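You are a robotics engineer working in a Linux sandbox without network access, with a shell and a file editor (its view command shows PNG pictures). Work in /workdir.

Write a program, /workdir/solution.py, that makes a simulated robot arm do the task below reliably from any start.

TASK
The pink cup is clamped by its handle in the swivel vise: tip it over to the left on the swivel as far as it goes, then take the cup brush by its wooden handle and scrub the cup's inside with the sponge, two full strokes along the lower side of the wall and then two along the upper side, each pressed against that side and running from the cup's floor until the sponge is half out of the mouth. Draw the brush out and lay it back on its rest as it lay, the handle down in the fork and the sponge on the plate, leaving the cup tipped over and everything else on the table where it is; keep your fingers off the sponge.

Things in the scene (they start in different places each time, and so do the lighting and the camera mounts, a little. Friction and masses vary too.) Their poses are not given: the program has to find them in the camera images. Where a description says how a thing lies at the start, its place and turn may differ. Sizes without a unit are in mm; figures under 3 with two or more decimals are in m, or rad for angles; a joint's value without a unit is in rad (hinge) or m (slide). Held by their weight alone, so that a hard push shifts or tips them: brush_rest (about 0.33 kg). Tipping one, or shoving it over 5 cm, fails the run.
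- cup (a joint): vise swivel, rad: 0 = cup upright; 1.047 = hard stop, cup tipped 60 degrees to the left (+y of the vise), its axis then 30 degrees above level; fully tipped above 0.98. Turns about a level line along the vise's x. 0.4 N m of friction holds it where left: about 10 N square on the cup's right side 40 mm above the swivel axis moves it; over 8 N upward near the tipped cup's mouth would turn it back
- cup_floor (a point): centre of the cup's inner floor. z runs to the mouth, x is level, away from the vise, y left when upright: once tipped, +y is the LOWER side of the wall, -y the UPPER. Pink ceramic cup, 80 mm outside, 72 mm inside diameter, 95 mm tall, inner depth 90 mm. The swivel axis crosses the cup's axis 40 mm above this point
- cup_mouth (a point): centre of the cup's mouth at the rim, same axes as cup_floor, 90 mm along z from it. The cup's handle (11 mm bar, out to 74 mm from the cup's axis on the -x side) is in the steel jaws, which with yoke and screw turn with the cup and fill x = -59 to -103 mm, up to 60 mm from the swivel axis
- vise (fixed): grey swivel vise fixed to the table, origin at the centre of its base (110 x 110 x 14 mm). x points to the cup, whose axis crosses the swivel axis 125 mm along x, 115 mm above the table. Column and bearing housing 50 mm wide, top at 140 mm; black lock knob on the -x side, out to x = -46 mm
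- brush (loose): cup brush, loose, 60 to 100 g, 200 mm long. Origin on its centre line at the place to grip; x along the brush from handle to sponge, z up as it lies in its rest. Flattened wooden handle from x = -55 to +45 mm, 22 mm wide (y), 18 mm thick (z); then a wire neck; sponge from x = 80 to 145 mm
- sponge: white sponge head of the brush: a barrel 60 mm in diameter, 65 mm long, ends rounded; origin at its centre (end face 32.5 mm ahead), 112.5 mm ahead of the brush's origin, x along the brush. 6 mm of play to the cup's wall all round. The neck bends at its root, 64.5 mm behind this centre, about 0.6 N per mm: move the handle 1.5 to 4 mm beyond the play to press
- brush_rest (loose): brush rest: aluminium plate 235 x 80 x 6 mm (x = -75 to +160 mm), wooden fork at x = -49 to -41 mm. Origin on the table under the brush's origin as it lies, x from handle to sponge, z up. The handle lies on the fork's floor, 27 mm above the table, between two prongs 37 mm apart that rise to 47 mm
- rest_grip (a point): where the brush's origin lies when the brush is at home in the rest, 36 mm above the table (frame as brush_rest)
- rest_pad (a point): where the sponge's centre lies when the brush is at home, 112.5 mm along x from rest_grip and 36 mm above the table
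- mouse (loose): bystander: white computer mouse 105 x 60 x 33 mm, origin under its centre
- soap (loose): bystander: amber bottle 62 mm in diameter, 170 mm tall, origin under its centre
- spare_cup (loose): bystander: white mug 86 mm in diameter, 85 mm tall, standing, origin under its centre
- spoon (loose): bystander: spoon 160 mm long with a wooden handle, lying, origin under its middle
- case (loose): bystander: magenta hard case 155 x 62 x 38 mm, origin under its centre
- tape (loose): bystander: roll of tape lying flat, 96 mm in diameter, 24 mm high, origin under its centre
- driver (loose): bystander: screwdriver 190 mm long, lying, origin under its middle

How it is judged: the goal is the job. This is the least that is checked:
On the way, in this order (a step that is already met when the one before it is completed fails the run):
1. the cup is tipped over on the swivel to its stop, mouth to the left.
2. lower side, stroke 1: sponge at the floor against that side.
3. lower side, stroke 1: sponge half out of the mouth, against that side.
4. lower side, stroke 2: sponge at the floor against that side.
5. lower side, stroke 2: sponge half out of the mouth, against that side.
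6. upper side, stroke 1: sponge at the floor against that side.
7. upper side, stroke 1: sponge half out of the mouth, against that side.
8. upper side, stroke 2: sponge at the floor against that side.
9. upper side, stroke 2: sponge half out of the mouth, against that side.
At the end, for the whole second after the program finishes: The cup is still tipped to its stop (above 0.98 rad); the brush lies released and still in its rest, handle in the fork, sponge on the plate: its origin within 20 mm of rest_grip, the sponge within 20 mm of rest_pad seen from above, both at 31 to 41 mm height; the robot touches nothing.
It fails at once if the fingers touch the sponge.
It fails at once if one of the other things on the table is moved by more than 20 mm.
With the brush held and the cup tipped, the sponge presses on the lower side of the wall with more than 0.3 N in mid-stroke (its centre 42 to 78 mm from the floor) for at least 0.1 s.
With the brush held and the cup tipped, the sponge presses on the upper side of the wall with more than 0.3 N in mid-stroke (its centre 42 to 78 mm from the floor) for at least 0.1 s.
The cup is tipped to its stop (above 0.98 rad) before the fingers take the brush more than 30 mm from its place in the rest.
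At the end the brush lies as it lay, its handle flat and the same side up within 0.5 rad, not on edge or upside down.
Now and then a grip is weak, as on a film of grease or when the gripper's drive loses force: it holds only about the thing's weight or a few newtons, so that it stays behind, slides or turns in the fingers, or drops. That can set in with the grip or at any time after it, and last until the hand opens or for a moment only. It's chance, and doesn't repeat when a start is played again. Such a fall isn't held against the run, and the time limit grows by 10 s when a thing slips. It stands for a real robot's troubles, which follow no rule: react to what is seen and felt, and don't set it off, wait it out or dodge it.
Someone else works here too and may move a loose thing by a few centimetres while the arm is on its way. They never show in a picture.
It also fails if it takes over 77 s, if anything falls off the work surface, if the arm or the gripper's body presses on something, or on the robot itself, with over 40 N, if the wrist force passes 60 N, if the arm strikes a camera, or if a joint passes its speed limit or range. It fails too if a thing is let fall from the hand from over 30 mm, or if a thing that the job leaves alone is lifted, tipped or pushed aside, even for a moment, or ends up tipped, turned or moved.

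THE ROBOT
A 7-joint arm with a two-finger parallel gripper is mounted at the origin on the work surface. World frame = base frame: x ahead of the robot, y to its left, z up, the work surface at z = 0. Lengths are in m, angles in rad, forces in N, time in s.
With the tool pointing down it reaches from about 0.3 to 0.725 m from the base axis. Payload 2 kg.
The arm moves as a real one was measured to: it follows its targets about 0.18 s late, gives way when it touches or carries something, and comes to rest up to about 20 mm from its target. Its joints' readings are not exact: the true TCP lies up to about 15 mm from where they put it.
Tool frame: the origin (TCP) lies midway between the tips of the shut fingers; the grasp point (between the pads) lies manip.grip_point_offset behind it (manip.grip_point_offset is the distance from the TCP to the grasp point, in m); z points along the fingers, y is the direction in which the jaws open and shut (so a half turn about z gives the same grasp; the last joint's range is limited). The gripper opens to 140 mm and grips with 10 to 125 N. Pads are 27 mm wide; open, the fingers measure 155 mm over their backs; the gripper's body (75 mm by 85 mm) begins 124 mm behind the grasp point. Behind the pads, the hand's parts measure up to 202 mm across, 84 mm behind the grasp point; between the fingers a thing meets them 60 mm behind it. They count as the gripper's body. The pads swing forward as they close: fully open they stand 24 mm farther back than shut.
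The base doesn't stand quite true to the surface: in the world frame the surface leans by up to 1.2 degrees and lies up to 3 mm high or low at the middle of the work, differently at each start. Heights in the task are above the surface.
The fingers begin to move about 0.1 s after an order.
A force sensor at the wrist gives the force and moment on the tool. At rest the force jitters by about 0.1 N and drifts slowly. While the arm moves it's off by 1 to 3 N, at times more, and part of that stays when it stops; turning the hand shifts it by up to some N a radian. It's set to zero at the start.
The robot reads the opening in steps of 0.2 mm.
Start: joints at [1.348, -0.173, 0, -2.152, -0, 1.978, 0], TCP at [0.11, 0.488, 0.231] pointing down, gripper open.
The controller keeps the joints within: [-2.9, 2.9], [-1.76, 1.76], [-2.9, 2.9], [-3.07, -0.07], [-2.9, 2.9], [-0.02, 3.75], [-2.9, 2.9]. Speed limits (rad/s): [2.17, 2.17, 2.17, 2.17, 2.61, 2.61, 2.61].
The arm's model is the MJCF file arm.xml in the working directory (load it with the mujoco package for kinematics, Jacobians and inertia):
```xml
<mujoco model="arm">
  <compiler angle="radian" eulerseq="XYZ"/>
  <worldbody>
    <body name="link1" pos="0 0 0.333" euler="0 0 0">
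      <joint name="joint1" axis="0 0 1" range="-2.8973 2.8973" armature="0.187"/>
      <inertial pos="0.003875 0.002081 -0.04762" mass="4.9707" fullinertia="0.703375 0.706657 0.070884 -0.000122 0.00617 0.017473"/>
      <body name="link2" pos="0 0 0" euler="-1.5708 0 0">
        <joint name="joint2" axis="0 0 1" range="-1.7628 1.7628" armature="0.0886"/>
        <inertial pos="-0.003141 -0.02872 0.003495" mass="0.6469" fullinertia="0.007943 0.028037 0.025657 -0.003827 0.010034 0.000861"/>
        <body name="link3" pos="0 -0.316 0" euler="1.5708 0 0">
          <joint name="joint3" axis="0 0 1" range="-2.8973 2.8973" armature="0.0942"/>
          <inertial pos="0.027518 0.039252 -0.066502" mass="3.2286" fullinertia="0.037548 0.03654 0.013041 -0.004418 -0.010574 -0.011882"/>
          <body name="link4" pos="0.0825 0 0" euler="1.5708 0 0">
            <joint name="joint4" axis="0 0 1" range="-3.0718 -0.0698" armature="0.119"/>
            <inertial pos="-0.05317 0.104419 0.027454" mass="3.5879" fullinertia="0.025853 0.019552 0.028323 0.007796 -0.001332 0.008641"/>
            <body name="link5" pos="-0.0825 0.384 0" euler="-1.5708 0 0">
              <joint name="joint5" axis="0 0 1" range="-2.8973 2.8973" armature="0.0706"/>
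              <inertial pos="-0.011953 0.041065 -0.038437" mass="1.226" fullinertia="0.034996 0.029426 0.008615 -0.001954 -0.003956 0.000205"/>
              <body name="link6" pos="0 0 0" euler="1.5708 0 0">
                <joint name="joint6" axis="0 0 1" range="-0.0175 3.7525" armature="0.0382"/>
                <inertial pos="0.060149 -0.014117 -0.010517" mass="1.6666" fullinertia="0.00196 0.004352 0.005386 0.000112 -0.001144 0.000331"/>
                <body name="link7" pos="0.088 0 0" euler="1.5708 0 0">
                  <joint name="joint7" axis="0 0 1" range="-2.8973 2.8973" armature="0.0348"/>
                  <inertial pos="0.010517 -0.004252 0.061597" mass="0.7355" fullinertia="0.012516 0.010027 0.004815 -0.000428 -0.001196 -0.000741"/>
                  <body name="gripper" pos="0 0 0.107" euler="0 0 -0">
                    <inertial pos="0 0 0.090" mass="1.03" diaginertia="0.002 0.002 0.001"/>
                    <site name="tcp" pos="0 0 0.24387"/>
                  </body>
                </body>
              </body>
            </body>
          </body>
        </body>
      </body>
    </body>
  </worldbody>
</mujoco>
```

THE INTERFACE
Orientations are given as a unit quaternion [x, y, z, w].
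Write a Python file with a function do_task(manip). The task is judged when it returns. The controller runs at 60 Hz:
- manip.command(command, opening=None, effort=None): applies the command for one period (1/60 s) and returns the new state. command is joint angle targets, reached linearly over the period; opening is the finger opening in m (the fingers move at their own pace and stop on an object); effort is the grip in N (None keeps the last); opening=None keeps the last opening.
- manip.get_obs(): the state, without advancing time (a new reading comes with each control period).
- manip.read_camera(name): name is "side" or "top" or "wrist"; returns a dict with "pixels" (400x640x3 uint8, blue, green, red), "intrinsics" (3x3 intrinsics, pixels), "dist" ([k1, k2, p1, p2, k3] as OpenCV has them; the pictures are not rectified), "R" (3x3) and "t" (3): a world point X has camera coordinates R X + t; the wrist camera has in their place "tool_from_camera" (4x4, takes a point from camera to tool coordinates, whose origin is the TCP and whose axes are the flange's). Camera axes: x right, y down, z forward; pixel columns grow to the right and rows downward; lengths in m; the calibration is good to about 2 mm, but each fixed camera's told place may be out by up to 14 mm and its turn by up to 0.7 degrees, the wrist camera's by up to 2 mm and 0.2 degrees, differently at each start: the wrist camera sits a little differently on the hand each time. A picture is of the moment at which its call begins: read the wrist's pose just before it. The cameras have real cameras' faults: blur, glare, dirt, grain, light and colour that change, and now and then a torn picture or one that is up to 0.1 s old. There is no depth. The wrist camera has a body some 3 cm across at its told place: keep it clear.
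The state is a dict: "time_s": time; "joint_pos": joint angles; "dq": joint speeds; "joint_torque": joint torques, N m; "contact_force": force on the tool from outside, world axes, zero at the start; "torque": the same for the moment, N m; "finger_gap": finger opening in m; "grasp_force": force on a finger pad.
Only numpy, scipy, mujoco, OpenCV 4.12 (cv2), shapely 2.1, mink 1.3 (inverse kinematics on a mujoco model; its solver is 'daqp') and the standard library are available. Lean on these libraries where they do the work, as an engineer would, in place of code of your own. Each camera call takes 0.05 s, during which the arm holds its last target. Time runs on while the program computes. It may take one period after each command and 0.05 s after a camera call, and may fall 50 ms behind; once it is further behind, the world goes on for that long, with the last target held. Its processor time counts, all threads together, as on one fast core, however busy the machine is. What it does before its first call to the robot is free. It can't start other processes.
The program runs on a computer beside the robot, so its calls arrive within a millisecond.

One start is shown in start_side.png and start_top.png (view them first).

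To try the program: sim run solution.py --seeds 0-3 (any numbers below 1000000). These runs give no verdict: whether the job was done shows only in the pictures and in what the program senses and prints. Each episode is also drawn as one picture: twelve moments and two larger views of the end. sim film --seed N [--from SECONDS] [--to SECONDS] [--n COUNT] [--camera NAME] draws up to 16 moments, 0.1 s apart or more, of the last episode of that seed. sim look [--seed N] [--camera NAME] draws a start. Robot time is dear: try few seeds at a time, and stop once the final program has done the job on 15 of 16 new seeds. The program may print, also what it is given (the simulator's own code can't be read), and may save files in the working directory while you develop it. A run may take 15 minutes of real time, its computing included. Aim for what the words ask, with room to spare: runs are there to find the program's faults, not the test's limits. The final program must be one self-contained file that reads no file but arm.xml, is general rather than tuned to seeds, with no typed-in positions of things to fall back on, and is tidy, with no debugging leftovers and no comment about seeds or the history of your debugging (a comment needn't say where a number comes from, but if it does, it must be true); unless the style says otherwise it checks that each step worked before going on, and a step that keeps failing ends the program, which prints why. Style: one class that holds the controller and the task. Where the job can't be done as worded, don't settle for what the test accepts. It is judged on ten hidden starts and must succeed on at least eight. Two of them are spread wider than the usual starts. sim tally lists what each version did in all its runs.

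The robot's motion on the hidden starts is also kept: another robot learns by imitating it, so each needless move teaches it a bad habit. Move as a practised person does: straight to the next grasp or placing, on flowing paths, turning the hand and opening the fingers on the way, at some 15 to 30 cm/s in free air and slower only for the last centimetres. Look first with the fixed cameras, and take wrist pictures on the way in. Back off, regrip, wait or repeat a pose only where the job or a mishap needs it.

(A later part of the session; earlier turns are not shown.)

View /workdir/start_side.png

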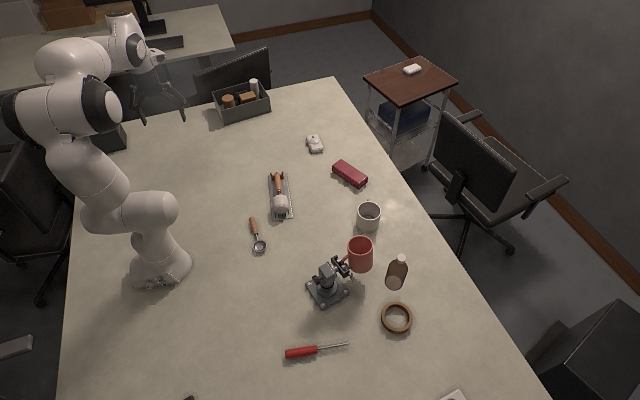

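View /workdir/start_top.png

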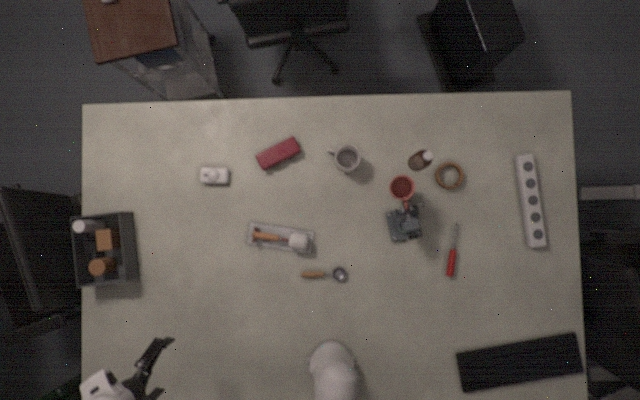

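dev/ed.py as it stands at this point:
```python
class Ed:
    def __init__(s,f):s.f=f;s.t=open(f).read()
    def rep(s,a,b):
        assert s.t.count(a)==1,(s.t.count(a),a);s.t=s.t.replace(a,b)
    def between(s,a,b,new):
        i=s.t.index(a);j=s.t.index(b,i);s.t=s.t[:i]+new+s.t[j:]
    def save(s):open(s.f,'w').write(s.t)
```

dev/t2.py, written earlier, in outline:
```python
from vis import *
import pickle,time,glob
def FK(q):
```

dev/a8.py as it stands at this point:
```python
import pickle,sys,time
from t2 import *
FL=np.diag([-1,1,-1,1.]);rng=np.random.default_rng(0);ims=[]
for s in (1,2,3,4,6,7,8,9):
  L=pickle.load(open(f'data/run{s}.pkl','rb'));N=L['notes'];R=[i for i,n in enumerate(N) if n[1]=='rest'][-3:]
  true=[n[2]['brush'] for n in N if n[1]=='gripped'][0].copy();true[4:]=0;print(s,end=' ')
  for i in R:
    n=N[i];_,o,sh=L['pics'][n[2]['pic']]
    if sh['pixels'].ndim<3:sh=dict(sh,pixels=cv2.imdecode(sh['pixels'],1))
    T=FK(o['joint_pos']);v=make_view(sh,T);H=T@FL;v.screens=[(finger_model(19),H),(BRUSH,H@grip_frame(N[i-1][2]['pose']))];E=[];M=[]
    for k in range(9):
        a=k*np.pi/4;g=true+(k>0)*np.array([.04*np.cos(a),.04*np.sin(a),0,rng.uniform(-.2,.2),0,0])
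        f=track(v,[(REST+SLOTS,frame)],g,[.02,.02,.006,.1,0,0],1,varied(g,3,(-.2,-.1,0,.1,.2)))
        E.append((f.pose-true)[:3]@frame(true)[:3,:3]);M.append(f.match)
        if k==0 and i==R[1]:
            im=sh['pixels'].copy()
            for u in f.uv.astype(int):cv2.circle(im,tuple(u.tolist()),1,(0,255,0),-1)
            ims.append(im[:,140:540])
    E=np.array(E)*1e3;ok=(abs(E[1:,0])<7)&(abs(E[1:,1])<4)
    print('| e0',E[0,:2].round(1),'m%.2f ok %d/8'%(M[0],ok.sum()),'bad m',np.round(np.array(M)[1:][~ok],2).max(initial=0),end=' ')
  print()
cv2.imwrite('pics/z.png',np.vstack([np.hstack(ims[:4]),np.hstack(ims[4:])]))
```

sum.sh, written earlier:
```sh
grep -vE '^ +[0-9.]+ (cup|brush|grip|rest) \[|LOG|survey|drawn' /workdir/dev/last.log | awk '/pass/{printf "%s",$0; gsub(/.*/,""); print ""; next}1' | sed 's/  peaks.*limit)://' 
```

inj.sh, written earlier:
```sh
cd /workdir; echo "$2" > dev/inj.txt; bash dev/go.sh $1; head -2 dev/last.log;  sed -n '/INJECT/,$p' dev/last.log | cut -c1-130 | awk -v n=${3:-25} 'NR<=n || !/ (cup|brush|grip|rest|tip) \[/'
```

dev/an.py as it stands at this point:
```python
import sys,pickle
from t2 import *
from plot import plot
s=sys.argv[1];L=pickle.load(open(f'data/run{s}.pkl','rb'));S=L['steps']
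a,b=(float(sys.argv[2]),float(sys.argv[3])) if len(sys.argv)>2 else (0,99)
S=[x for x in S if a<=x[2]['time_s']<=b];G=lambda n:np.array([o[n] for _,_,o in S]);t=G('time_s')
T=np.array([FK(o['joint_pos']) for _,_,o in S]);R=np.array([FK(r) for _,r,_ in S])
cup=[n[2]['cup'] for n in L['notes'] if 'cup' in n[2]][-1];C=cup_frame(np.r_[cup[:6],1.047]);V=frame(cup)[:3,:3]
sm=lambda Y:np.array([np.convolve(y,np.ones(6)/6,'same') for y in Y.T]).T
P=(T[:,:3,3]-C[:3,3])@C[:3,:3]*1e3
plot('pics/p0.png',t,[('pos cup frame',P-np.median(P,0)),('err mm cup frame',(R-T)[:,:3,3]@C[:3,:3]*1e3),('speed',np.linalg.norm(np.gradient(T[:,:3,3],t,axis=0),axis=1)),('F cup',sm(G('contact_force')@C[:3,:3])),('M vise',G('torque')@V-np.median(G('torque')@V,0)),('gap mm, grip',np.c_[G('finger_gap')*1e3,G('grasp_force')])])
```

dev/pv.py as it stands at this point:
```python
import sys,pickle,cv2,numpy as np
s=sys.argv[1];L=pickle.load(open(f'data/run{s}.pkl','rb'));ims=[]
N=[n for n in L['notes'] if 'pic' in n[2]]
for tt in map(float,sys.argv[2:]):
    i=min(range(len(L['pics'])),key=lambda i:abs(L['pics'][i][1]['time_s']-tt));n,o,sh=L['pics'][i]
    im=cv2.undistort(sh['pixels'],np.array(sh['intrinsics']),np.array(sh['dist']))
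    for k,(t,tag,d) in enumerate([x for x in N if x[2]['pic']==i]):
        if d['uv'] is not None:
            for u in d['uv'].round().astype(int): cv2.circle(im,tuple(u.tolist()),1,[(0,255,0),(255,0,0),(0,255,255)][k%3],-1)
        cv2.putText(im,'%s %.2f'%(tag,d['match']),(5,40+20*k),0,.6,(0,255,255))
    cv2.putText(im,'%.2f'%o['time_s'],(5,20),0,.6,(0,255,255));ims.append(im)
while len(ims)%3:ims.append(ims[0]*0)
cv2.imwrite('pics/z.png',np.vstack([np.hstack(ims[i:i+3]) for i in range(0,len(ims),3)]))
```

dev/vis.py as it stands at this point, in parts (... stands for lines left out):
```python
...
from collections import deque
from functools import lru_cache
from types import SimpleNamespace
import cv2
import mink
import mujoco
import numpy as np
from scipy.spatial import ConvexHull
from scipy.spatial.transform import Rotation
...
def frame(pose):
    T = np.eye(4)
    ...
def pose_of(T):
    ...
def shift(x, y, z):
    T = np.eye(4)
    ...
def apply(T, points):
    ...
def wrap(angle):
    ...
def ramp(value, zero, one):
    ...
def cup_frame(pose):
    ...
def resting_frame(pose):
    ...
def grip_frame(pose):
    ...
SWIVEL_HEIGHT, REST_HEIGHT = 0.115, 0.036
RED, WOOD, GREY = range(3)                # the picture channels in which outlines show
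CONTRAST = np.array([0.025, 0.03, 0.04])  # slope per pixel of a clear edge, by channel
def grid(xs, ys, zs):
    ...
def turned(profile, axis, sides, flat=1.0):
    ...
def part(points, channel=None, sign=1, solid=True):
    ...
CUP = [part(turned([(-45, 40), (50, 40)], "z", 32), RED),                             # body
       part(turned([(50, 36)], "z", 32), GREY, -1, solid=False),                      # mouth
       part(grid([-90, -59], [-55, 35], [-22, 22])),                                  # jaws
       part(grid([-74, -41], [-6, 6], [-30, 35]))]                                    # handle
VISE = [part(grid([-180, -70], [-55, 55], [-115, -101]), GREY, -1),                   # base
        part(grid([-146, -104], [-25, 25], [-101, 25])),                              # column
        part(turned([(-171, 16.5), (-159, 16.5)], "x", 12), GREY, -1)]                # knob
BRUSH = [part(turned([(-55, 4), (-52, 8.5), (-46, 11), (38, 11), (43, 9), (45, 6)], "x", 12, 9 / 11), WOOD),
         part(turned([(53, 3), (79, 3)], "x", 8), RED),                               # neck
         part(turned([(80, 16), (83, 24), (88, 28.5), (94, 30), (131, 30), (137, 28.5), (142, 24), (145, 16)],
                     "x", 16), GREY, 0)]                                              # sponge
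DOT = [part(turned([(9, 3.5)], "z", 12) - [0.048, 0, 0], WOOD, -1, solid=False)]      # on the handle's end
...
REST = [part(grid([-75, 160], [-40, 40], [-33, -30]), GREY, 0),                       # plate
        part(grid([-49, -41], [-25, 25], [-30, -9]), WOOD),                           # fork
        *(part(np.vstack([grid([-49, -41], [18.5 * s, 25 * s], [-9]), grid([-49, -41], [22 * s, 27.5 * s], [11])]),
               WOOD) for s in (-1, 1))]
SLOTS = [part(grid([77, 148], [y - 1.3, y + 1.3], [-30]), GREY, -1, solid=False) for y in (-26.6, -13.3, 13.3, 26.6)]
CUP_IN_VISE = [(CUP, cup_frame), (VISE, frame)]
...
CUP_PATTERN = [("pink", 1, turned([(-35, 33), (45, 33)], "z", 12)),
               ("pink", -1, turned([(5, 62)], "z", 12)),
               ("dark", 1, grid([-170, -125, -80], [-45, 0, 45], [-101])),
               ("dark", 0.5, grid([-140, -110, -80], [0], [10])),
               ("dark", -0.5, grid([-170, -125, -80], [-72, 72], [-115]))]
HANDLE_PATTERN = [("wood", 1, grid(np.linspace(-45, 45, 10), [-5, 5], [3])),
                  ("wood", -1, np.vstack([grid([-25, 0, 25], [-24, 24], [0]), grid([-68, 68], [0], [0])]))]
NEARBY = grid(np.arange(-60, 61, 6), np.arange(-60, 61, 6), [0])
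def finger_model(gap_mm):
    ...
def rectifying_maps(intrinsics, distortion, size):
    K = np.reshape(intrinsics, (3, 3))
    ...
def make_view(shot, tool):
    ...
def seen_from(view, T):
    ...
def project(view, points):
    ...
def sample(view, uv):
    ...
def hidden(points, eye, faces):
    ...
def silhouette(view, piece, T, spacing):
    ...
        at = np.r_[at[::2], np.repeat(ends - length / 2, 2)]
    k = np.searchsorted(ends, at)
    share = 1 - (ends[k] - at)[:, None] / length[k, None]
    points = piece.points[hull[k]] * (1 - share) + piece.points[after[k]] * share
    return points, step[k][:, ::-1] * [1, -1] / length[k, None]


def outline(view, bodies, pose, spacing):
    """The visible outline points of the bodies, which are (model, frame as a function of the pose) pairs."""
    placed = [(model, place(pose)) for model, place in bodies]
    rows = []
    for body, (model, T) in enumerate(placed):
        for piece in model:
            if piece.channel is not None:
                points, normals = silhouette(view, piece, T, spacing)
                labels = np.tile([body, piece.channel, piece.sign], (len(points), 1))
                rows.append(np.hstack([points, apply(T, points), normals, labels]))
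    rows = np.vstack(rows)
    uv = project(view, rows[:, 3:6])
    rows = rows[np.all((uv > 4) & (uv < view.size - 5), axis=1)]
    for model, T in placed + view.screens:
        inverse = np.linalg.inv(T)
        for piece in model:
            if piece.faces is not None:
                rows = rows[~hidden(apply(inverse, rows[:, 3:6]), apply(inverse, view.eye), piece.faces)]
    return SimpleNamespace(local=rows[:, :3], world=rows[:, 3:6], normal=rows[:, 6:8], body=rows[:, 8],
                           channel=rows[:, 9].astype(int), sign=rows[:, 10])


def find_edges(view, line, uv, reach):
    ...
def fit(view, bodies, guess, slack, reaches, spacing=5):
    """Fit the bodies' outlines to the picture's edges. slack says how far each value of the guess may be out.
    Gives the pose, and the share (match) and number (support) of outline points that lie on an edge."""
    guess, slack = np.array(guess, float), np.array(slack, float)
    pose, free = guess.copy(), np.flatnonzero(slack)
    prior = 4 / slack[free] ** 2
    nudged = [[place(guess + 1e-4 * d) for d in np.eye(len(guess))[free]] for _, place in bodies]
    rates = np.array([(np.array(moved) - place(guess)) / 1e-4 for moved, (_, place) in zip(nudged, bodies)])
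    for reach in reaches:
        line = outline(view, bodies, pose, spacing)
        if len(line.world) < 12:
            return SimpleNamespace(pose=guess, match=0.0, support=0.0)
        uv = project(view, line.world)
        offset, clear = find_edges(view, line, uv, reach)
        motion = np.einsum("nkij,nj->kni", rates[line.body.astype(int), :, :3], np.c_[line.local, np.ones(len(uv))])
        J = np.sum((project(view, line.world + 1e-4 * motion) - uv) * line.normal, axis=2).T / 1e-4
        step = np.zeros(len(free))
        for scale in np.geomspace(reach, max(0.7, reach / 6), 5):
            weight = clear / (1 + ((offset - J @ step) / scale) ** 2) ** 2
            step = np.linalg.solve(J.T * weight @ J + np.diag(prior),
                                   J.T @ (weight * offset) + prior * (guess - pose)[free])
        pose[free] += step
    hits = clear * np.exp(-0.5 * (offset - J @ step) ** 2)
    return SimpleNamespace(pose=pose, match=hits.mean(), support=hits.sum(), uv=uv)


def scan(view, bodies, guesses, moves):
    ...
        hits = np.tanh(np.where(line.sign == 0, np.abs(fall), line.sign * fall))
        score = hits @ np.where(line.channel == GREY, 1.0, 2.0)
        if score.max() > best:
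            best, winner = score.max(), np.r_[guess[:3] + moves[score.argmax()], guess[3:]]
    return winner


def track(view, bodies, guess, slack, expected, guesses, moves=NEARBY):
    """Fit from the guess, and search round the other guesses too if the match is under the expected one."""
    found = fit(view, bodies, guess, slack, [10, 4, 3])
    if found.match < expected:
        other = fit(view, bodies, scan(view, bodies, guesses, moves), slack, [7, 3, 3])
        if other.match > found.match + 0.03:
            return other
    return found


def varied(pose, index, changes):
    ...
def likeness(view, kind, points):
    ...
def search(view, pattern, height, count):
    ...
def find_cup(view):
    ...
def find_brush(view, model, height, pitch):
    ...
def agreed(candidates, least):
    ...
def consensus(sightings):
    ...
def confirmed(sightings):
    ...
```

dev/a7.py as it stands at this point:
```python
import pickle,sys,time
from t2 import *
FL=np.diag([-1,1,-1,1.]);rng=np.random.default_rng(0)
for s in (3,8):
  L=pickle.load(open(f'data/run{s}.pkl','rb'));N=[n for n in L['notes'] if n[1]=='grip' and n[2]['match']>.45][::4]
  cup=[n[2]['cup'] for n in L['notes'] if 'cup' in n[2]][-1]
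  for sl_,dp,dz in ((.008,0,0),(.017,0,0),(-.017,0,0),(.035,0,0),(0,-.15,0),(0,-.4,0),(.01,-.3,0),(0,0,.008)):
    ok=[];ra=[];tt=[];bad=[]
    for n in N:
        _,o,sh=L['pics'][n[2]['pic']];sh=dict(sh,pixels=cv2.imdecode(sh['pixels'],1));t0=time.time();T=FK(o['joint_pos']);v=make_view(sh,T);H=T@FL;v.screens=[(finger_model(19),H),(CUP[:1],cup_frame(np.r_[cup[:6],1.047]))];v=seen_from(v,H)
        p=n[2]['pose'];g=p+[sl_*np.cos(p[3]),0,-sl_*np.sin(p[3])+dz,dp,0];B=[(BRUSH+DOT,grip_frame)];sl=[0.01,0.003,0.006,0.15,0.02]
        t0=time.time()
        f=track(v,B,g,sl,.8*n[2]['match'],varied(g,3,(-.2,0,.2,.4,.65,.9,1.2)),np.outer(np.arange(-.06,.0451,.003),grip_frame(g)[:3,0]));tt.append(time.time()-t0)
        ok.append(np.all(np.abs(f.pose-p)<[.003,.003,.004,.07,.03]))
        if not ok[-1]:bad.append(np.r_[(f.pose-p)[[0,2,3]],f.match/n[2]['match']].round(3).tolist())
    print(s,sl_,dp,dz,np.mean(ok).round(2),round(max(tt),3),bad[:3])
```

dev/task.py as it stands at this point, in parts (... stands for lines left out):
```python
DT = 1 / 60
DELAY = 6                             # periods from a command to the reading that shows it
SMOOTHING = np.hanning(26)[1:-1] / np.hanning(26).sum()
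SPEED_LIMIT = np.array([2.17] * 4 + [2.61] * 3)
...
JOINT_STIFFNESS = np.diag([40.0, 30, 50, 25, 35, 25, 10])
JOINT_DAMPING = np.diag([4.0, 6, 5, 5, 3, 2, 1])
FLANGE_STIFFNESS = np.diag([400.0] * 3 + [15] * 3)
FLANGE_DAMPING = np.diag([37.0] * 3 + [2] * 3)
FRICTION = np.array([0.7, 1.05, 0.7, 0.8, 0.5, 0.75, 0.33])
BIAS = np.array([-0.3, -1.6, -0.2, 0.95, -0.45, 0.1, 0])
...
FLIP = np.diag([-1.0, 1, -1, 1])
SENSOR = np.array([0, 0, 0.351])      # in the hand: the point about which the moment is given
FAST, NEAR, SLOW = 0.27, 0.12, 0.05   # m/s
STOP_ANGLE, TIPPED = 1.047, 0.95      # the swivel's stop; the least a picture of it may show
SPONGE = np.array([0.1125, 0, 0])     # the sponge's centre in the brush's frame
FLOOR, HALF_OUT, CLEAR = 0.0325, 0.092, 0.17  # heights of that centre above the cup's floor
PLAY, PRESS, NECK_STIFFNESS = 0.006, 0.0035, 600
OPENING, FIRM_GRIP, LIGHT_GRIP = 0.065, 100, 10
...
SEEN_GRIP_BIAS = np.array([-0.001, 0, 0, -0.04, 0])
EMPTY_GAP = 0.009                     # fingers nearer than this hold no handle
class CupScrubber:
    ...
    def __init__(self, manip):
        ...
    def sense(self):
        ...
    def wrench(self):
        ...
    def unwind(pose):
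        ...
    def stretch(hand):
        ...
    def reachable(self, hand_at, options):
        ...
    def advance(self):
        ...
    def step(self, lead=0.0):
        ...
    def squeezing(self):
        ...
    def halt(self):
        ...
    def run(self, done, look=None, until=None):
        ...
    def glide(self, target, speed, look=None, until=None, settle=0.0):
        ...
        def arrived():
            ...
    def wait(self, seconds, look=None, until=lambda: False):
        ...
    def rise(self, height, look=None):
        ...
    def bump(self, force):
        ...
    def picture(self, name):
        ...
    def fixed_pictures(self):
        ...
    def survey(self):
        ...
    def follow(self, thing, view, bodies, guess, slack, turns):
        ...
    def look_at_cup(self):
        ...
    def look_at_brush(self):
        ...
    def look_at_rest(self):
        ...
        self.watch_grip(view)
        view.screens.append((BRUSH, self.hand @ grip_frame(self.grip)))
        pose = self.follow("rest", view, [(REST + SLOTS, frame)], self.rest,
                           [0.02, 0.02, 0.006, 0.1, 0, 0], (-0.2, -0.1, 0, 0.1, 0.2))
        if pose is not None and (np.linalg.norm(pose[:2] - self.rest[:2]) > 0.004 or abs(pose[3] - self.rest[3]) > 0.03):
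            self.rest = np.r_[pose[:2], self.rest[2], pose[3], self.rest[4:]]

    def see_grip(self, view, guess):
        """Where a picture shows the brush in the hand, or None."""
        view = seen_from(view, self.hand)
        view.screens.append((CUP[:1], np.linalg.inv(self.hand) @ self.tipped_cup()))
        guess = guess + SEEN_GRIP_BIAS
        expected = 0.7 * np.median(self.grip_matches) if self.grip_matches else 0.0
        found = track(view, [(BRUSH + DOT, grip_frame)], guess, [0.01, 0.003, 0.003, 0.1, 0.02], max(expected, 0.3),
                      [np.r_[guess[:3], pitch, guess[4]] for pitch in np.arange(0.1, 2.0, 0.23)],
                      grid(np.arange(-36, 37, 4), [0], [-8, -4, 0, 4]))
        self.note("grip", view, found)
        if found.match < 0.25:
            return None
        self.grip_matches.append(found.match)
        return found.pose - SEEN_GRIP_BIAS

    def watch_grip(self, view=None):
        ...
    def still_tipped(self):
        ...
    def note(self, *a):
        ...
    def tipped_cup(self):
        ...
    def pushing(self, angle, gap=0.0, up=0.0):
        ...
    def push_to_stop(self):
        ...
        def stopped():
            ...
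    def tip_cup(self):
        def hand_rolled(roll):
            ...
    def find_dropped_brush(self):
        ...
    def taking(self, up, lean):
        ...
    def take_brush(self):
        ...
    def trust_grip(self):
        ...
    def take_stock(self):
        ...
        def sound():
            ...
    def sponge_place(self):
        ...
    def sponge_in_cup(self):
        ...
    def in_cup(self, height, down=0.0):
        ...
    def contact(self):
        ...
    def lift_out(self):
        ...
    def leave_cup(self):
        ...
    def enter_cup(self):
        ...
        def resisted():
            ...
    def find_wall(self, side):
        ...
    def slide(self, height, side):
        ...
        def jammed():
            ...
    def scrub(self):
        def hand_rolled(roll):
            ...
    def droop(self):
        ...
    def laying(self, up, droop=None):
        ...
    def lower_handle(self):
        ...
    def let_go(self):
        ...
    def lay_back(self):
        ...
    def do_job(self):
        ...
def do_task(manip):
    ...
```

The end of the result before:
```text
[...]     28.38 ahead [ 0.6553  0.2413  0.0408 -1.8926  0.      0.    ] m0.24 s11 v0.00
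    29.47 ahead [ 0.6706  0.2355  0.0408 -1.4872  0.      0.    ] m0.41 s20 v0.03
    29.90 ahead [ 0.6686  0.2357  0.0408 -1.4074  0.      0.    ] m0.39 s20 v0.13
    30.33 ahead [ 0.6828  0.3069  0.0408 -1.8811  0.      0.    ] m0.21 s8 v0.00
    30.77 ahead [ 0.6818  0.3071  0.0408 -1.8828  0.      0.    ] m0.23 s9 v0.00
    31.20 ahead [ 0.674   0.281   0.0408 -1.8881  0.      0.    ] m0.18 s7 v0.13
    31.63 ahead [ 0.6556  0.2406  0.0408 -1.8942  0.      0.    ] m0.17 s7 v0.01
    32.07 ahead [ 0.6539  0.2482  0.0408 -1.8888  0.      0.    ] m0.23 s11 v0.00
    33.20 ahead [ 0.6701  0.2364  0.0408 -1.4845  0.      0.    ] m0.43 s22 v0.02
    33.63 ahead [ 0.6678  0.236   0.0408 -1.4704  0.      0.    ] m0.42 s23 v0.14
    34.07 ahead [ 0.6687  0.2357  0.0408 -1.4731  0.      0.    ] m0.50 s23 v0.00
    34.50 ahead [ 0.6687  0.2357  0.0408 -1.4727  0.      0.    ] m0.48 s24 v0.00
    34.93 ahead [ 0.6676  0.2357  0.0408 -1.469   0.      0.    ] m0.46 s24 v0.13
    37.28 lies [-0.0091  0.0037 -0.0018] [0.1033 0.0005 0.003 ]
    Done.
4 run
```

```bash
cd /workdir; cat > dev/mv.py <<'E'
import pickle,sys,numpy as np
np.set_printoptions(precision=1,suppress=True)
for s in sys.argv[1:]:
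    try:N=pickle.load(open(f'data/run{s}.pkl','rb'))['notes']
    except Exception: continue
    a=N[0][2];b=[n for n in N if n[1]=='gripped'][0][2];print(s,((b['brush']-a['brush'])[[0,1,3]])*[1e3,1e3,57],((b['cup']-a['cup'])[[0,1,3]])*[1e3,1e3,57])
E
python3 dev/mv.py $(seq 0 13); python3 - <<'E'
import pickle,cv2,numpy as np
ims=[]
for s in (10,11,12,13):
    L=pickle.load(open(f'data/run{s}.pkl','rb'));N=[n for n in L['notes'] if n[1] in('ahead','error')];row=[]
    for n in (N[1:6]):
        nm,o,sh=L['pics'][n[2]['pic']];im=cv2.undistort(cv2.imdecode(sh['pixels'],1),np.array(sh['intrinsics']),np.array(sh['dist']))
        c=N[0 if nm=='top' else 1][2]['uv'].mean(0).astype(int);im=cv2.resize(im[c[1]-60:c[1]+60,c[0]-60:c[0]+60],None,fx=3,fy=3,interpolation=cv2.INTER_CUBIC)
        if n[2]['uv'] is not None:
            for u in n[2]['uv']:cv2.circle(im,tuple(((u-c+60)*3+1).astype(int).tolist()),1,(0,255,0),-1)
        cv2.putText(im,'%s %.2f'%(nm,n[2]['match']),(5,20),0,.6,(0,0,255));row.append(im)
    ims.append(np.hstack(row))
cv2.imwrite('pics/z.png',np.vstack(ims))
E
```

View /workdir/pics/z.png

```text
0 [16.1 -2.   2.1] [11.4 -9.6 -0. ]
1 [17.   3.8  0.9] [ 14.1 -11.5   0.7]
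2 [ -3.  -10.9   0.6] [ -9.7 -12.9   0.7]
3 [ 7.8 17.7  2.8] [ 1.1 -1.8  0.6]
4 [18.6 -0.2 -0.4] [ 13.3 -12.6   0.1]
6 [ 5.7 -1.8  3.5] [ -1.4 -17.9  -0.8]
7 [12.5 -0.1  1.9] [  8.4 -12.3   0.2]
8 [11.9  8.5 -0.8] [ 7.7  1.3 -0.4]
9 [  8.7 -10.6  -1.6] [  4.6 -18.5  -0.6]
10 [ 16.9 -17.9  -0.7] [ 12.  -23.5   0.4]
11 [17.9 -4.2 -0.2] [ -4.8 -14.4  -0.7]
12 [18.  -5.2  0.8] [ 13.9 -19.5  -1. ]
13 [  4.2 -10.9   0.8] [  0.5 -12.6   0.7]
```

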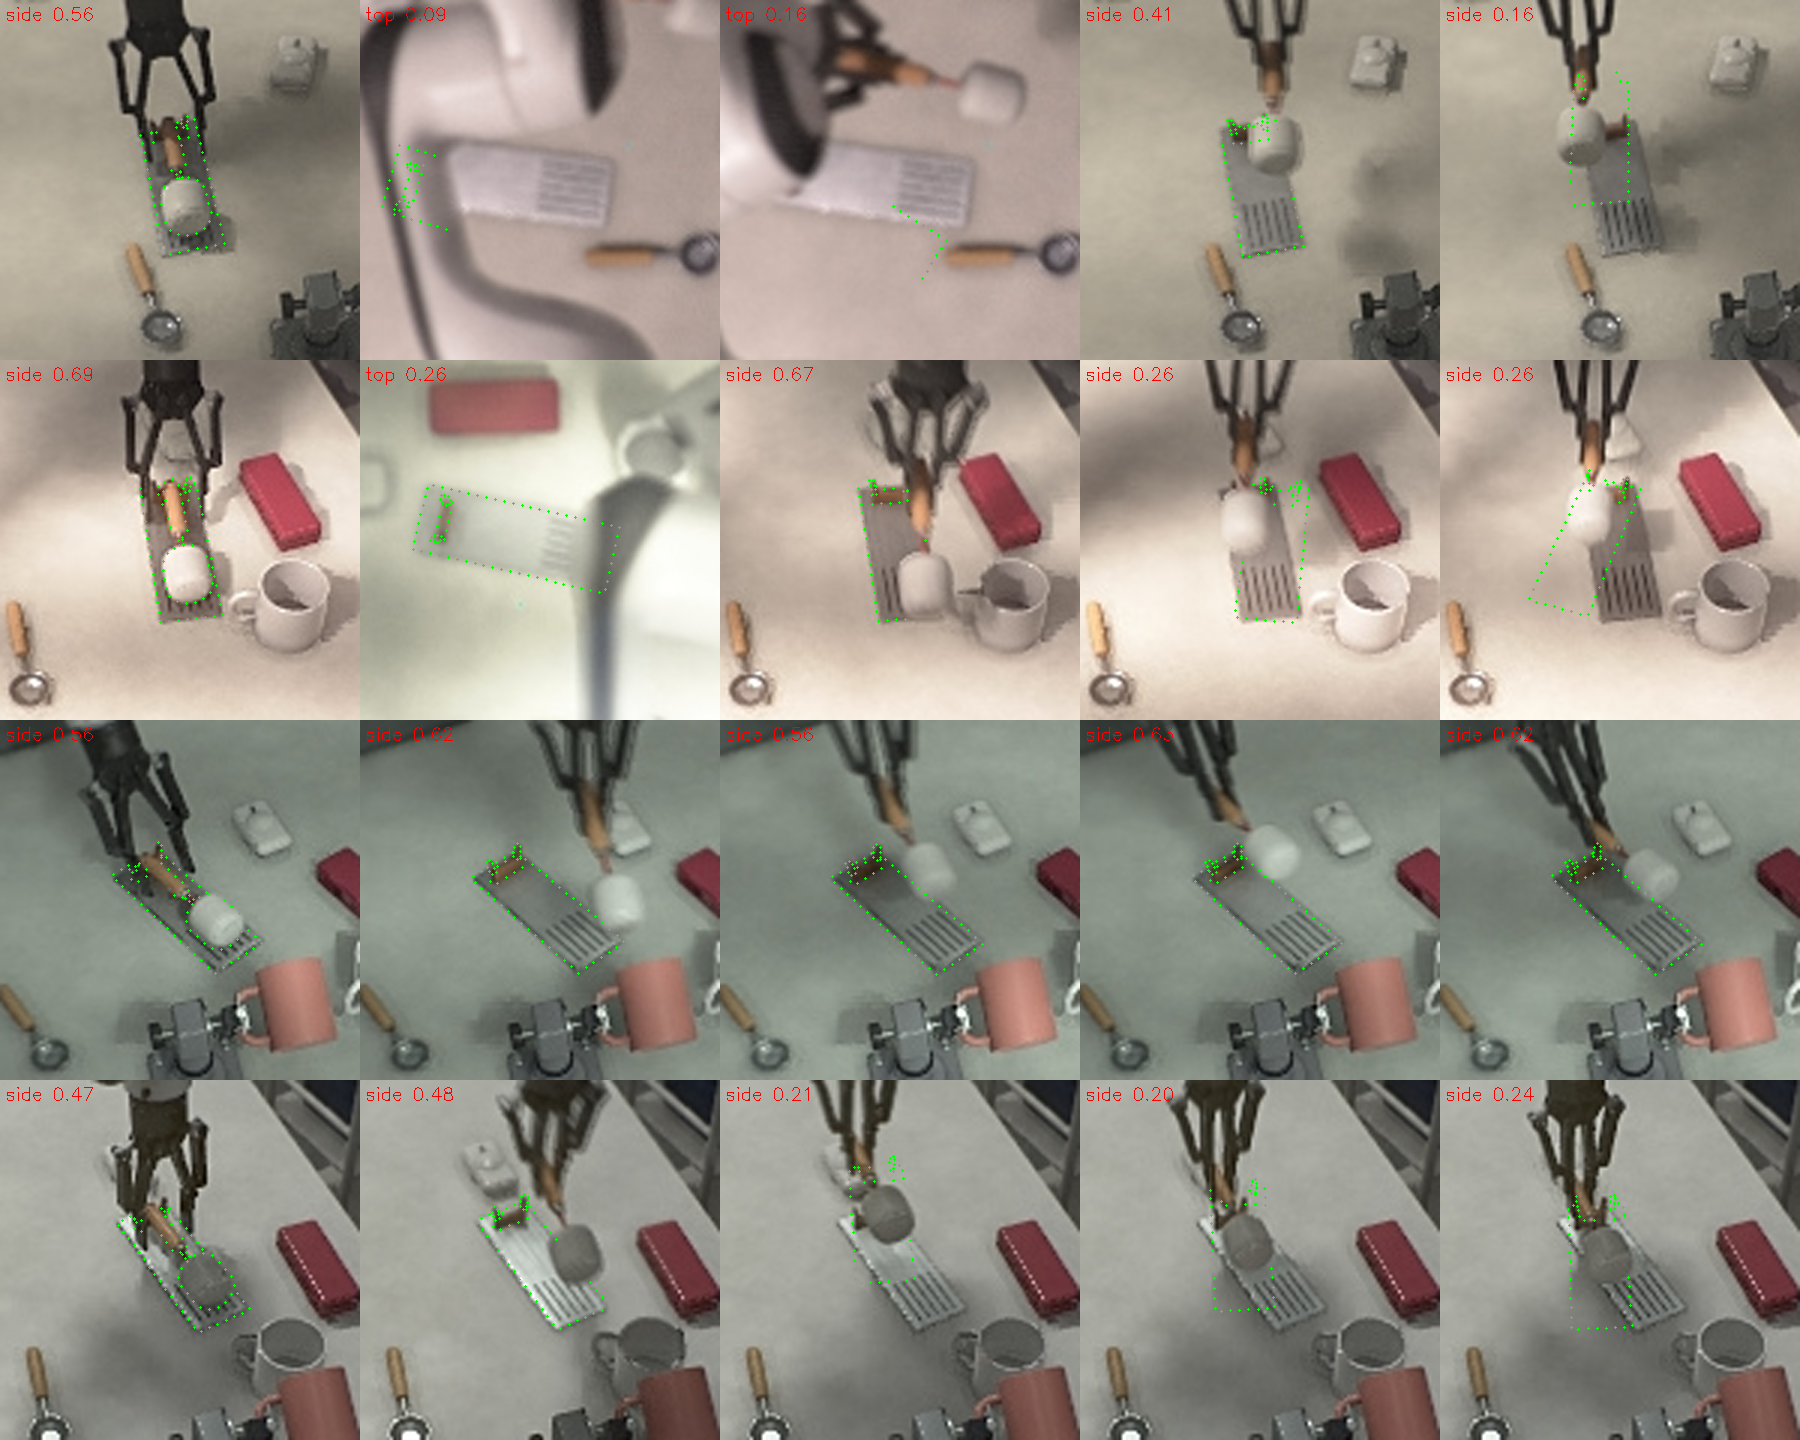

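```bash
cd /workdir; PYTHONPATH=dev python3 - <<'E'
from ed import Ed
v=Ed('dev/vis.py')
v.between('def scan(','def track(','''def scan(view, bodies, guesses, moves, spacing):
    """The guess, moved by one of the moves in the world, whose outline has the most contrast across it."""
    covered = np.zeros(view.image.shape[:2], np.uint8)
    for model, T in view.screens:
        for piece in model:
            corners = project(view, apply(T, piece.points)).clip(-2000, 2000).astype(np.int32)
            cv2.fillConvexPoly(covered, cv2.convexHull(corners), 1)
    covered = cv2.dilate(covered, np.ones((5, 5), np.uint8))
    best, winner = -np.inf, guesses[0]
    for guess in guesses:
        line = outline(view, bodies, guess, spacing, [])
        if len(line.world) < 12:
            continue
        centre = line.world.mean(axis=0)
        half = max(1.5, 1.4 / np.linalg.norm(centre - view.eye))
        uv = project(view, line.world) + (project(view, centre + moves) - project(view, centre))[:, None]
        across = sample(view, uv - half * line.normal) - sample(view, uv + half * line.normal)
        fall = across[:, np.arange(len(line.world)), line.channel] / (4 * CONTRAST[line.channel])
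        hits = np.tanh(np.where(line.sign == 0, np.abs(fall), line.sign * fall))
        hits *= 1 - cv2.remap(covered, uv.astype(np.float32), None, cv2.INTER_NEAREST, borderValue=1)
        score = hits @ np.where(line.channel == GREY, 1.0, 2.0)
        if score.max() > best:
            best, winner = score.max(), np.r_[guess[:3] + moves[score.argmax()], guess[3:]]
    return winner


''')
v.rep("def outline(view, bodies, pose, spacing):","def outline(view, bodies, pose, spacing, screens):")
v.rep("placed + view.screens:","placed + screens:")
v.rep("outline(view, bodies, pose, spacing)\n","outline(view, bodies, pose, spacing, view.screens)\n")
v.rep('''FORK = [part''','''DRAIN = [part(grid([77, 112, 148], [-28, 28], [-30]), GREY, -1, solid=False)]         # the slots, from afar
FORK = [part''')
v.save()
E
cat > dev/a8.py <<'E'
import pickle,sys,time
exec(open('dev/vis.py').read())
from t2 import FK,D
FL=np.diag([-1,1,-1,1.]);rng=np.random.default_rng(0);np.set_printoptions(precision=1,suppress=True,linewidth=200)
for s in (10,11,12,13):
  L=pickle.load(open(f'data/run{s}.pkl','rb'));N=L['notes'];true=[n[2]['pose'] for n in N if n[1]=='error'][1];grip=[n[2]['grip'] for n in N if n[1].startswith('pass')][-1]
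  for n in [n for n in N if n[1]=='ahead' and L['pics'][n[2]['pic']][0]=='side'][:5]:
    _,o,sh=L['pics'][n[2]['pic']];sh=dict(sh,pixels=cv2.imdecode(sh['pixels'],1))
    T=FK(o['joint_pos']);v=make_view(sh,T);H=T@FL;v.screens=[(finger_model(19),H),(BRUSH,H@grip_frame(grip))];E=[];M=[];tt=[]
    for k in range(9):
        a=k*np.pi/4;g=true+(k>0)*np.array([.04*np.cos(a),.04*np.sin(a),0,rng.uniform(-.2,.2),0,0]);t0=time.time()
        f=track(v,[(REST+DRAIN,frame)],g,[.01,.01,0,.06,0,0],.45,varied(g,3,np.arange(-.3,.31,.1)),far=True);tt.append(time.time()-t0)
        E.append(np.r_[(f.pose-true)[:3]@frame(true)[:3,:2]*1e3,(f.pose-true)[3]*57]);M.append(f.match)
        if k==0:s0=f.support
    E=np.array(E);ok=(abs(E[1:,0])<7)&(abs(E[1:,1])<4)
    print(s,'%.1f'%n[0],'e0',E[0],'m%.2f s%d ok %d/8'%(M[0],s0,ok.sum()),'bad m',np.round(np.array(M)[1:][~ok],2).max(initial=0),round(max(tt),3))
E
OMP_NUM_THREADS=1 python3 dev/a8.py;  OMP_NUM_THREADS=1 python3 dev/a9.py 2>&1 | head -4 | cut -c1-150; sed -i 's/for s in (3,8)/for s in (11,12)/' dev/a7.py; OMP_NUM_THREADS=1 python3 dev/a7.py | cut -c1-100
```

```text
10 26.9 e0 [ 0.7 -0.5  0.4] m0.35 s26 ok 8/8 bad m 0.0 0.023
10 27.4 e0 [3.8 1.4 0.6] m0.41 s23 ok 2/8 bad m 0.43 0.024
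10 27.8 e0 [4.1 2.2 0.6] m0.39 s27 ok 2/8 bad m 0.38 0.024
10 28.2 e0 [5.7 0.4 0.1] m0.42 s25 ok 1/8 bad m 0.42 0.022
10 28.7 e0 [5.5 0.3 0.1] m0.43 s26 ok 0/8 bad m 0.42 0.026
11 29.1 e0 [-1.3 -1.8  0.5] m0.54 s29 ok 8/8 bad m 0.0 0.023
11 29.5 e0 [-0.3  0.5  0.2] m0.49 s40 ok 8/8 bad m 0.0 0.019
11 29.9 e0 [-0.2  0.2  0.2] m0.55 s38 ok 8/8 bad m 0.0 0.02
11 30.4 e0 [-0.1  0.5  0.2] m0.57 s36 ok 8/8 bad m 0.0 0.019
12 27.2 e0 [-1.5 -1.  -0.1] m0.55 s46 ok 5/8 bad m 0.44 0.02
12 27.6 e0 [-1.2 -1.7  0.1] m0.49 s41 ok 8/8 bad m 0.0 0.02
12 28.1 e0 [-1.6 -1.2  0.1] m0.54 s45 ok 8/8 bad m 0.0 0.019
12 28.5 e0 [-0.9 -1.8  0.1] m0.53 s45 ok 8/8 bad m 0.0 0.021
13 26.6 e0 [-4.6  1.4 -1. ] m0.44 s34 ok 8/8 bad m 0.0 0.02
13 27.1 e0 [-5.2  2.  -0.9] m0.45 s30 ok 6/8 bad m 0.46 0.02
13 27.5 e0 [-4.9  1.5 -0.8] m0.43 s31 ok 5/8 bad m 0.45 0.019
13 27.9 e0 [-5.2  1.8 -0.9] m0.45 s30 ok 2/8 bad m 0.46 0.019
13 28.4 e0 [-5.2  1.6 -0.8] m0.44 s30 ok 3/8 bad m 0.44 0.02
1 | e0 [0.8 1.9 0.9] m0.60 ok 8/8 0.0 | e0 [0.6 0.7 0.2] m0.57 ok 8/8 0.0 | e0 [-0.1 -0.2  0.8] m0.58 ok 7/8 0.21 || end [-2.8  1.2  3.8] 0.59 0.45 [-
2 | e0 [ 0.5  2.7 -1.2] m0.57 ok 7/8 0.32 | e0 [ 0.2  1.1 -0.4] m0.56 ok 8/8 0.0 | e0 [0.1 0.1 0.4] m0.56 ok 8/8 0.0 || end [ 2.6  2.7 -3. ] 0.55 0.37
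3 | e0 [ 1.   2.4 -0.6] m0.64 ok 8/8 0.0 | e0 [0.4 1.1 0.4] m0.61 ok 8/8 0.0 | e0 [ 0.1 -0.2  1.4] m0.61 ok 7/8 0.17 || end [0.6 1.8 2.2] 0.61 0.42 [0
4 | e0 [1.2 2.2 0.2] m0.57 ok 7/8 0.42 | e0 [1.2 1.  2.7] m0.56 ok 6/8 0.38 | e0 [0.1 0.1 0.6] m0.64 ok 8/8 0.0 || end [ 2.1  1.8 -0. ] 0.61 0.43 [2.1
11 0.008 0 0 1.0 0.027 []
11 0.017 0 0 1.0 0.027 []
11 -0.017 0 0 0.73 0.02 [[-0.001, -0.005, -0.009, 1.087], [-0.01, 0.005, -0.02, 0.485], [-0.011, 0.0
11 0.035 0 0 0.91 0.02 [[0.032, -0.012, -0.0, 0.419]]
11 0 -0.15 0 1.0 0.02 []
11 0 -0.4 0 1.0 0.021 []
11 0.01 -0.3 0 0.91 0.02 [[-0.001, -0.005, -0.009, 1.085]]
11 0 0 0.008 1.0 0.006 []
12 0.008 0 0 1.0 0.021 []
12 0.017 0 0 0.91 0.02 [[-0.001, 0.003, -0.087, 0.627]]
12 -0.017 0 0 1.0 0.021 []
12 0.035 0 0 0.91 0.021 [[-0.001, -0.001, -0.101, 0.782]]
12 0 -0.15 0 1.0 0.021 []
12 0 -0.4 0 0.91 0.021 [[-0.003, -0.005, -0.053, 0.856]]
12 0.01 -0.3 0 1.0 0.033 []
12 0 0 0.008 1.0 0.01 []
```

```bash
cd /workdir; PYTHONPATH=dev python3 - <<'E'
from ed import Ed
t=Ed('dev/task.py')
t.rep("self.camera_errors = {}       # of the fixed cameras at the rest, against the wrist camera","self.side_error = None        # of the side camera at the rest, against the wrist camera")
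t.between('    def learn_camera_errors','    def see_grip','''    def learn_side_error(self):
        """See the rest in the side camera while the wrist camera's word on its place is fresh."""
        view, span = self.picture("side"), np.arange(-39, 40, 3)
        found = track(view, [(BRUSH + REST, frame)], self.rest, [0.01, 0.01, 0, 0.04, 0, 0], 1.0,
                      [self.rest], grid(span, span, [0]), far=True)
        self.note("error", view, found)
        if found.match > 0.3:
            self.side_error = found.pose - self.rest

    def look_ahead_to_rest(self):
        """By turns watch the grip, and see in the side camera whether the rest has been moved.
        The brush in the hand hides too much of it from the wrist camera."""
        self.wrist_turn = not self.wrist_turn
        if self.wrist_turn or self.side_error is None:
            self.watch_grip()
            return
        view, guess = self.picture("side"), self.rest + self.side_error
        view.screens.append((BRUSH, self.hand @ grip_frame(self.grip)))
        found = track(view, [(REST + DRAIN, frame)], guess, [0.01, 0.01, 0, 0.06, 0, 0], 0.45,
                      varied(guess, 3, np.arange(-0.3, 0.31, 0.1)), far=True)
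        self.note("ahead", view, found)
        if found.match < 0.32 or found.support < 20:
            return
        pose, rumour = found.pose - self.side_error, self.rest_rumour
        self.rest_rumour = None
        if np.linalg.norm(pose[:2] - self.rest[:2]) > 0.012 or abs(pose[3] - self.rest[3]) > 0.09:
            if rumour is not None and np.linalg.norm(pose[:2] - rumour[:2]) < 0.008:
                self.rest = (pose + rumour) / 2
            else:
                self.rest_rumour = pose

''')
t.rep("self.learn_camera_errors()","self.learn_side_error()")
t.rep('''                self.glide(lambda: self.laying(0.035), NEAR, look)
                self.wait(1.0, look, lambda: self.rest_rumour is None)
                self.glide(self.laying(0.035), NEAR)
''','''                self.wait(1.0, look, lambda: self.rest_rumour is None)
                self.glide(lambda: self.laying(0.035), NEAR, look)
                self.wait(1.0, look, lambda: self.rest_rumour is None)
                self.glide(self.laying(0.035), NEAR)
''')
t.save()
E
sed -i 's/(cup|brush|grip|rest|tip)/(cup|brush|grip|rest|tip|ahead|error)/' dev/sum.sh dev/inj.sh
bash dev/inj.sh 14 "dict(at='wall',after=.3,gap=.028,f=.8,dur=.4)" 40;  bash dev/inj.sh 15 "dict(at='gripped',after=1.0,gap=.02175,f=.7,grease=1,move={'wall':np.array([.025,.025,0,.15,0,0])})" 30
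```

```text
seed 14: ran (42.03 s, 0.32 s of it while the program computed)
  peaks (forces smoothed over 0.04 s; joint_speed as a share of its limit): {'wrist_N': 21.84, 'joint_speed': 0.42}
    INJECT 18.9833 {'at': 'wall', 'after': 0.3, 'gap': 0.028, 'f': 0.8, 'dur': 0.4}
    At 19.1 s the grip has lost its force.
    19.12 grip [-0.0022 -0.0002  0.0093  0.4953 -0.0004] m0.58 s64 v0.01
    19.33 grip [0.0009 0.0028 0.0089 0.5068 0.0063] m0.24 s26 v0.01
    19.55 grip [-0.0079 -0.0002  0.0092  0.4859  0.003 ] m0.29 s19 v0.03
    At 19.6 s the brush is out of the fingers.
    19.77 grip [-0.0071 -0.0009  0.0086  0.4921  0.0092] m0.49 s25 v0.01
    19.98 grip [-0.0069 -0.0011  0.0075  0.5052  0.0109] m0.50 s26 v0.01
    20.78 brush [ 0.664  -0.0872  0.1182 -1.3877  0.1181  0.    ] m0.89 s65 v0.01
    21.00 brush [ 0.664  -0.0873  0.1182 -1.3876  0.1182  0.    ] m0.89 s66 v0.00
    21.00 lies [ 0.3932 -0.0601  0.0783] [ 0.5017 -0.0868  0.0651]
    21.22 brush [ 0.664  -0.087   0.1179 -1.3872  0.1173  0.    ] m0.89 s66 v0.03
    21.43 brush [ 0.665  -0.0881  0.12   -1.3844  0.1187  0.    ] m0.86 s67 v0.13
    21.65 brush [ 0.6661 -0.0889  0.1254 -1.3835  0.1112  0.    ] m0.87 s78 v0.10
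    21.87 brush [ 0.666  -0.0882  0.1261 -1.3821  0.1122  0.    ] m0.86 s82 v0.07
    22.08 brush [ 0.6659 -0.0879  0.1265 -1.3816  0.1123  0.    ] m0.85 s89 v0.07
    22.30 brush [ 0.6657 -0.0877  0.1273 -1.3799  0.1079  0.    ] m0.84 s92 v0.04
    22.77 grip [-0.0005 -0.0007  0.0173  0.3155 -0.0006] m0.82 s57 v0.00
    22.77 gripped
    23.70 grip [-0.0003 -0.0006  0.0172  0.3406  0.    ] m0.80 s62 v0.06
    23.92 grip [-0.0004 -0.0006  0.0172  0.3429  0.0004] m0.79 s64 v0.06
    24.13 grip [-0.0004 -0.0005  0.0182  0.2998  0.0015] m0.68 s81 v0.12
    24.35 grip [-0.0005 -0.0005  0.0188  0.2817  0.0028] m0.66 s93 v0.12
    24.57 grip [-0.0006 -0.0006  0.0189  0.264   0.0046] m0.62 s90 v0.12
    24.78 grip [-0.0004 -0.0006  0.0187  0.2742  0.0056] m0.65 s92 v0.11
    25.00 grip [-0.0003 -0.0006  0.0188  0.2701  0.0054] m0.64 s92 v0.02
    25.22 grip [-0.0003 -0.0006  0.0188  0.2715  0.0061] m0.64 s92 v0.09
    25.43 grip [-0.0004 -0.0006  0.0192  0.2638  0.0044] m0.62 s90 v0.07
    25.65 grip [-0.0004 -0.0006  0.0193  0.2659  0.0048] m0.61 s89 v0.08
    25.87 grip [-0.0004 -0.0006  0.0197  0.2717  0.0044] m0.63 s90 v0.08
    26.08 grip [-0.0003 -0.0005  0.0197  0.2825  0.0042] m0.63 s80 v0.08
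    26.30 grip [-0.0003 -0.0005  0.0197  0.2703  0.0047] m0.64 s71 v0.08
    27.17 floor 0.0024 [ 0.         -0.00006914  0.        ]
    27.17 grip [ 0.     -0.0005  0.0185  0.3812 -0.0053] m0.78 s57 v0.01
    28.03 wall [ 0.         -0.00108066  0.00243289]
    28.30 tip [ 0.6829 -0.1995  0.125   0.1821  0.0003 -0.0045  1.0688] m0.63 s90 v0.00
    29.28 grip [-0.0003 -0.0007  0.0203  0.2634  0.0041] m0.58 s80 v0.04
    29.28 pass 0.092 [-0.03 -1.97 -0.3 ] [-0.0001 -0.0011  0.0024] 0.0903
    30.32 grip [-0.0001 -0.0005  0.0185  0.3638 -0.0046] m0.77 s55 v0.03
    30.32 pass 0.033 [-0.08 -1.79  0.49] [-0.0002 -0.0009  0.0024] 0.0345
    31.32 pass 0.092 [-0.06 -2.14 -0.53] [-0.0003 -0.0011  0.0024] 0.0902
    32.75 pass 0.033 [-0.19  1.29  0.66] [-0.0007 -0.0016  0.0024] 0.0342
    33.77 pass 0.092 [-0.08  1.66 -0.95] [-0.0009 -0.0019  0.0024] 0.0900
    34.78 pass 0.033 [0.04 1.89 0.87] [-0.0008 -0.002   0.0024] 0.0341
    35.83 pass 0.092 [-0.03  1.86 -1.  ] [-0.0008 -0.0021  0.0024] 0.0902
    40.55 lies [-0.0067 -0.0012 -0.0024] [ 0.1057 -0.0029  0.0028]
    Done.
    LOG 1799222741398879
seed 14 drawn, picture: /workdir/pics/film_40_14.png
1 run
seed 15: ran (42.34 s, 0.36 s of it while the program computed)
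  peaks (forces smoothed over 0.04 s; joint_speed as a share of its limit): {'wrist_N': 20.04, 'joint_speed': 0.54}
    INJECT 13.45 {'at': 'gripped', 'after': 1.0, 'gap': 0.02175, 'f': 0.7, 'grease': 1, 'move': {'wall': array([0.025, 0.025, 0.  
    13.58 grip [-0.0012  0.0021  0.0111  0.5016 -0.003 ] m0.63 s100 v0.24
    13.80 grip [-0.0011  0.0021  0.0119  0.5059  0.0012] m0.66 s105 v0.27
    14.02 grip [-0.001   0.0022  0.0119  0.5118  0.001 ] m0.59 s95 v0.25
    14.23 grip [-0.0025  0.0024  0.0105  0.8946 -0.0069] m0.37 s58 v0.27
    14.30 grip [-0.0032  0.0028  0.0117  1.0588 -0.0089] m0.26 s37 v0.27
    14.37 grip [-0.019   0.0021  0.0275  1.4856 -0.0117] m0.10 s9 v0.27
    At 14.4 s the brush has slipped in the fingers.
    14.45 grip [-0.0165  0.0035  0.0245  1.5619 -0.0032] m0.14 s12 v0.24
    14.67 grip [-0.0153  0.0032  0.0238  1.6013 -0.0182] m0.23 s19 v0.12
    14.88 grip [-0.0145  0.0034  0.0236  1.6284 -0.0176] m0.27 s22 v0.01
    15.10 grip [-0.0137  0.0038  0.0228  1.6542 -0.0156] m0.40 s30 v0.11
    15.32 grip [-0.0133  0.0038  0.0219  1.6639 -0.0131] m0.41 s30 v0.19
    15.53 ahead [ 0.3505  0.3114  0.0413 -1.4264  0.      0.    ] m0.62 s51 v0.22
    15.75 grip [-0.0139  0.0037  0.0214  1.6578 -0.0108] m0.36 s26 v0.26
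    15.97 ahead [ 0.3504  0.312   0.0413 -1.4277  0.      0.    ] m0.60 s50 v0.26
    16.18 grip [-0.014   0.0035  0.0204  1.6613 -0.0074] m0.36 s26 v0.27
    16.40 ahead [ 0.3501  0.3117  0.0413 -1.4246  0.      0.    ] m0.51 s40 v0.14
    16.62 grip [-0.0138  0.0036  0.02    1.6327 -0.0104] m0.51 s40 v0.13
    16.83 grip [-0.0116  0.0036  0.0198  1.6087 -0.0148] m0.24 s20 v0.12
    17.05 grip [-0.0146  0.0031  0.0203  1.5574 -0.0125] m0.13 s11 v0.08
    17.27 grip [-0.0103  0.0039  0.0256  1.2502 -0.0062] m0.19 s23 v0.03
    17.48 grip [-0.0105  0.0038  0.0347  1.2321 -0.0099] m0.19 s24 v0.06
    17.70 grip [-0.0117  0.0024  0.0196  1.5579 -0.0149] m0.28 s24 v0.07
    17.92 grip [-0.0112  0.0023  0.0188  1.4827  0.001 ] m0.49 s49 v0.02
    18.13 grip [-0.0089  0.0024  0.0173  1.4276  0.0038] m0.44 s46 v0.10
    18.35 grip [-0.0065  0.0025  0.0155  1.3292  0.004 ] m0.42 s49 v0.08
    18.57 grip [-0.0058  0.0024  0.0134  1.2702  0.0048] m0.47 s58 v0.08
    18.78 grip [-0.005   0.0022  0.0114  1.198   0.0053] m0.48 s63 v0.10
    19.00 grip [-0.0052  0.0021  0.0101  1.1128  0.0042] m0.49 s68 v0.10
    20.75 lies [-0.01   -0.0013  0.0008] [ 0.1025 -0.0018  0.0021]
    21.52 gripped
    26.35 floor 0.0049 [ 0.        -0.0000575  0.       ]
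    27.13 wall [ 0.         -0.00268838  0.00487406]
    INJECT move 27.1333
    28.38 pass 0.092 [ 0.33 -1.79 -0.58] [ 0.0007 -0.0025  0.0049] 0.0907
    29.37 pass 0.033 [-0.14 -2.29  1.28] [ 0.0004 -0.0028  0.0049] 0.0341
    30.37 pass 0.092 [ 0.22 -1.61 -0.46] [ 0.0008 -0.0025  0.0049] 0.0907
    31.77 pass 0.033 [-0.2   1.82  1.36] [ 0.0004 -0.0026  0.0049] 0.0342
    32.75 pass 0.092 [ 0.2   1.95 -0.72] [ 0.0008 -0.0026  0.0049] 0.0902
    33.77 pass 0.033 [-0.2   1.35  1.42] [ 0.0004 -0.0032  0.0049] 0.0340
    34.78 pass 0.092 [ 0.21  1.97 -0.72] [ 0.0009 -0.0032  0.0049] 0.0901
    At 38.6 s the brush has slipped in the fingers.
    40.82 lies [-0.0057 -0.0026 -0.0005] [ 0.1067 -0.0045  0.0009]
    Done.
    LOG 1799222825130369
seed 15 drawn, picture: /workdir/pics/film_41_15.png
1 run
```

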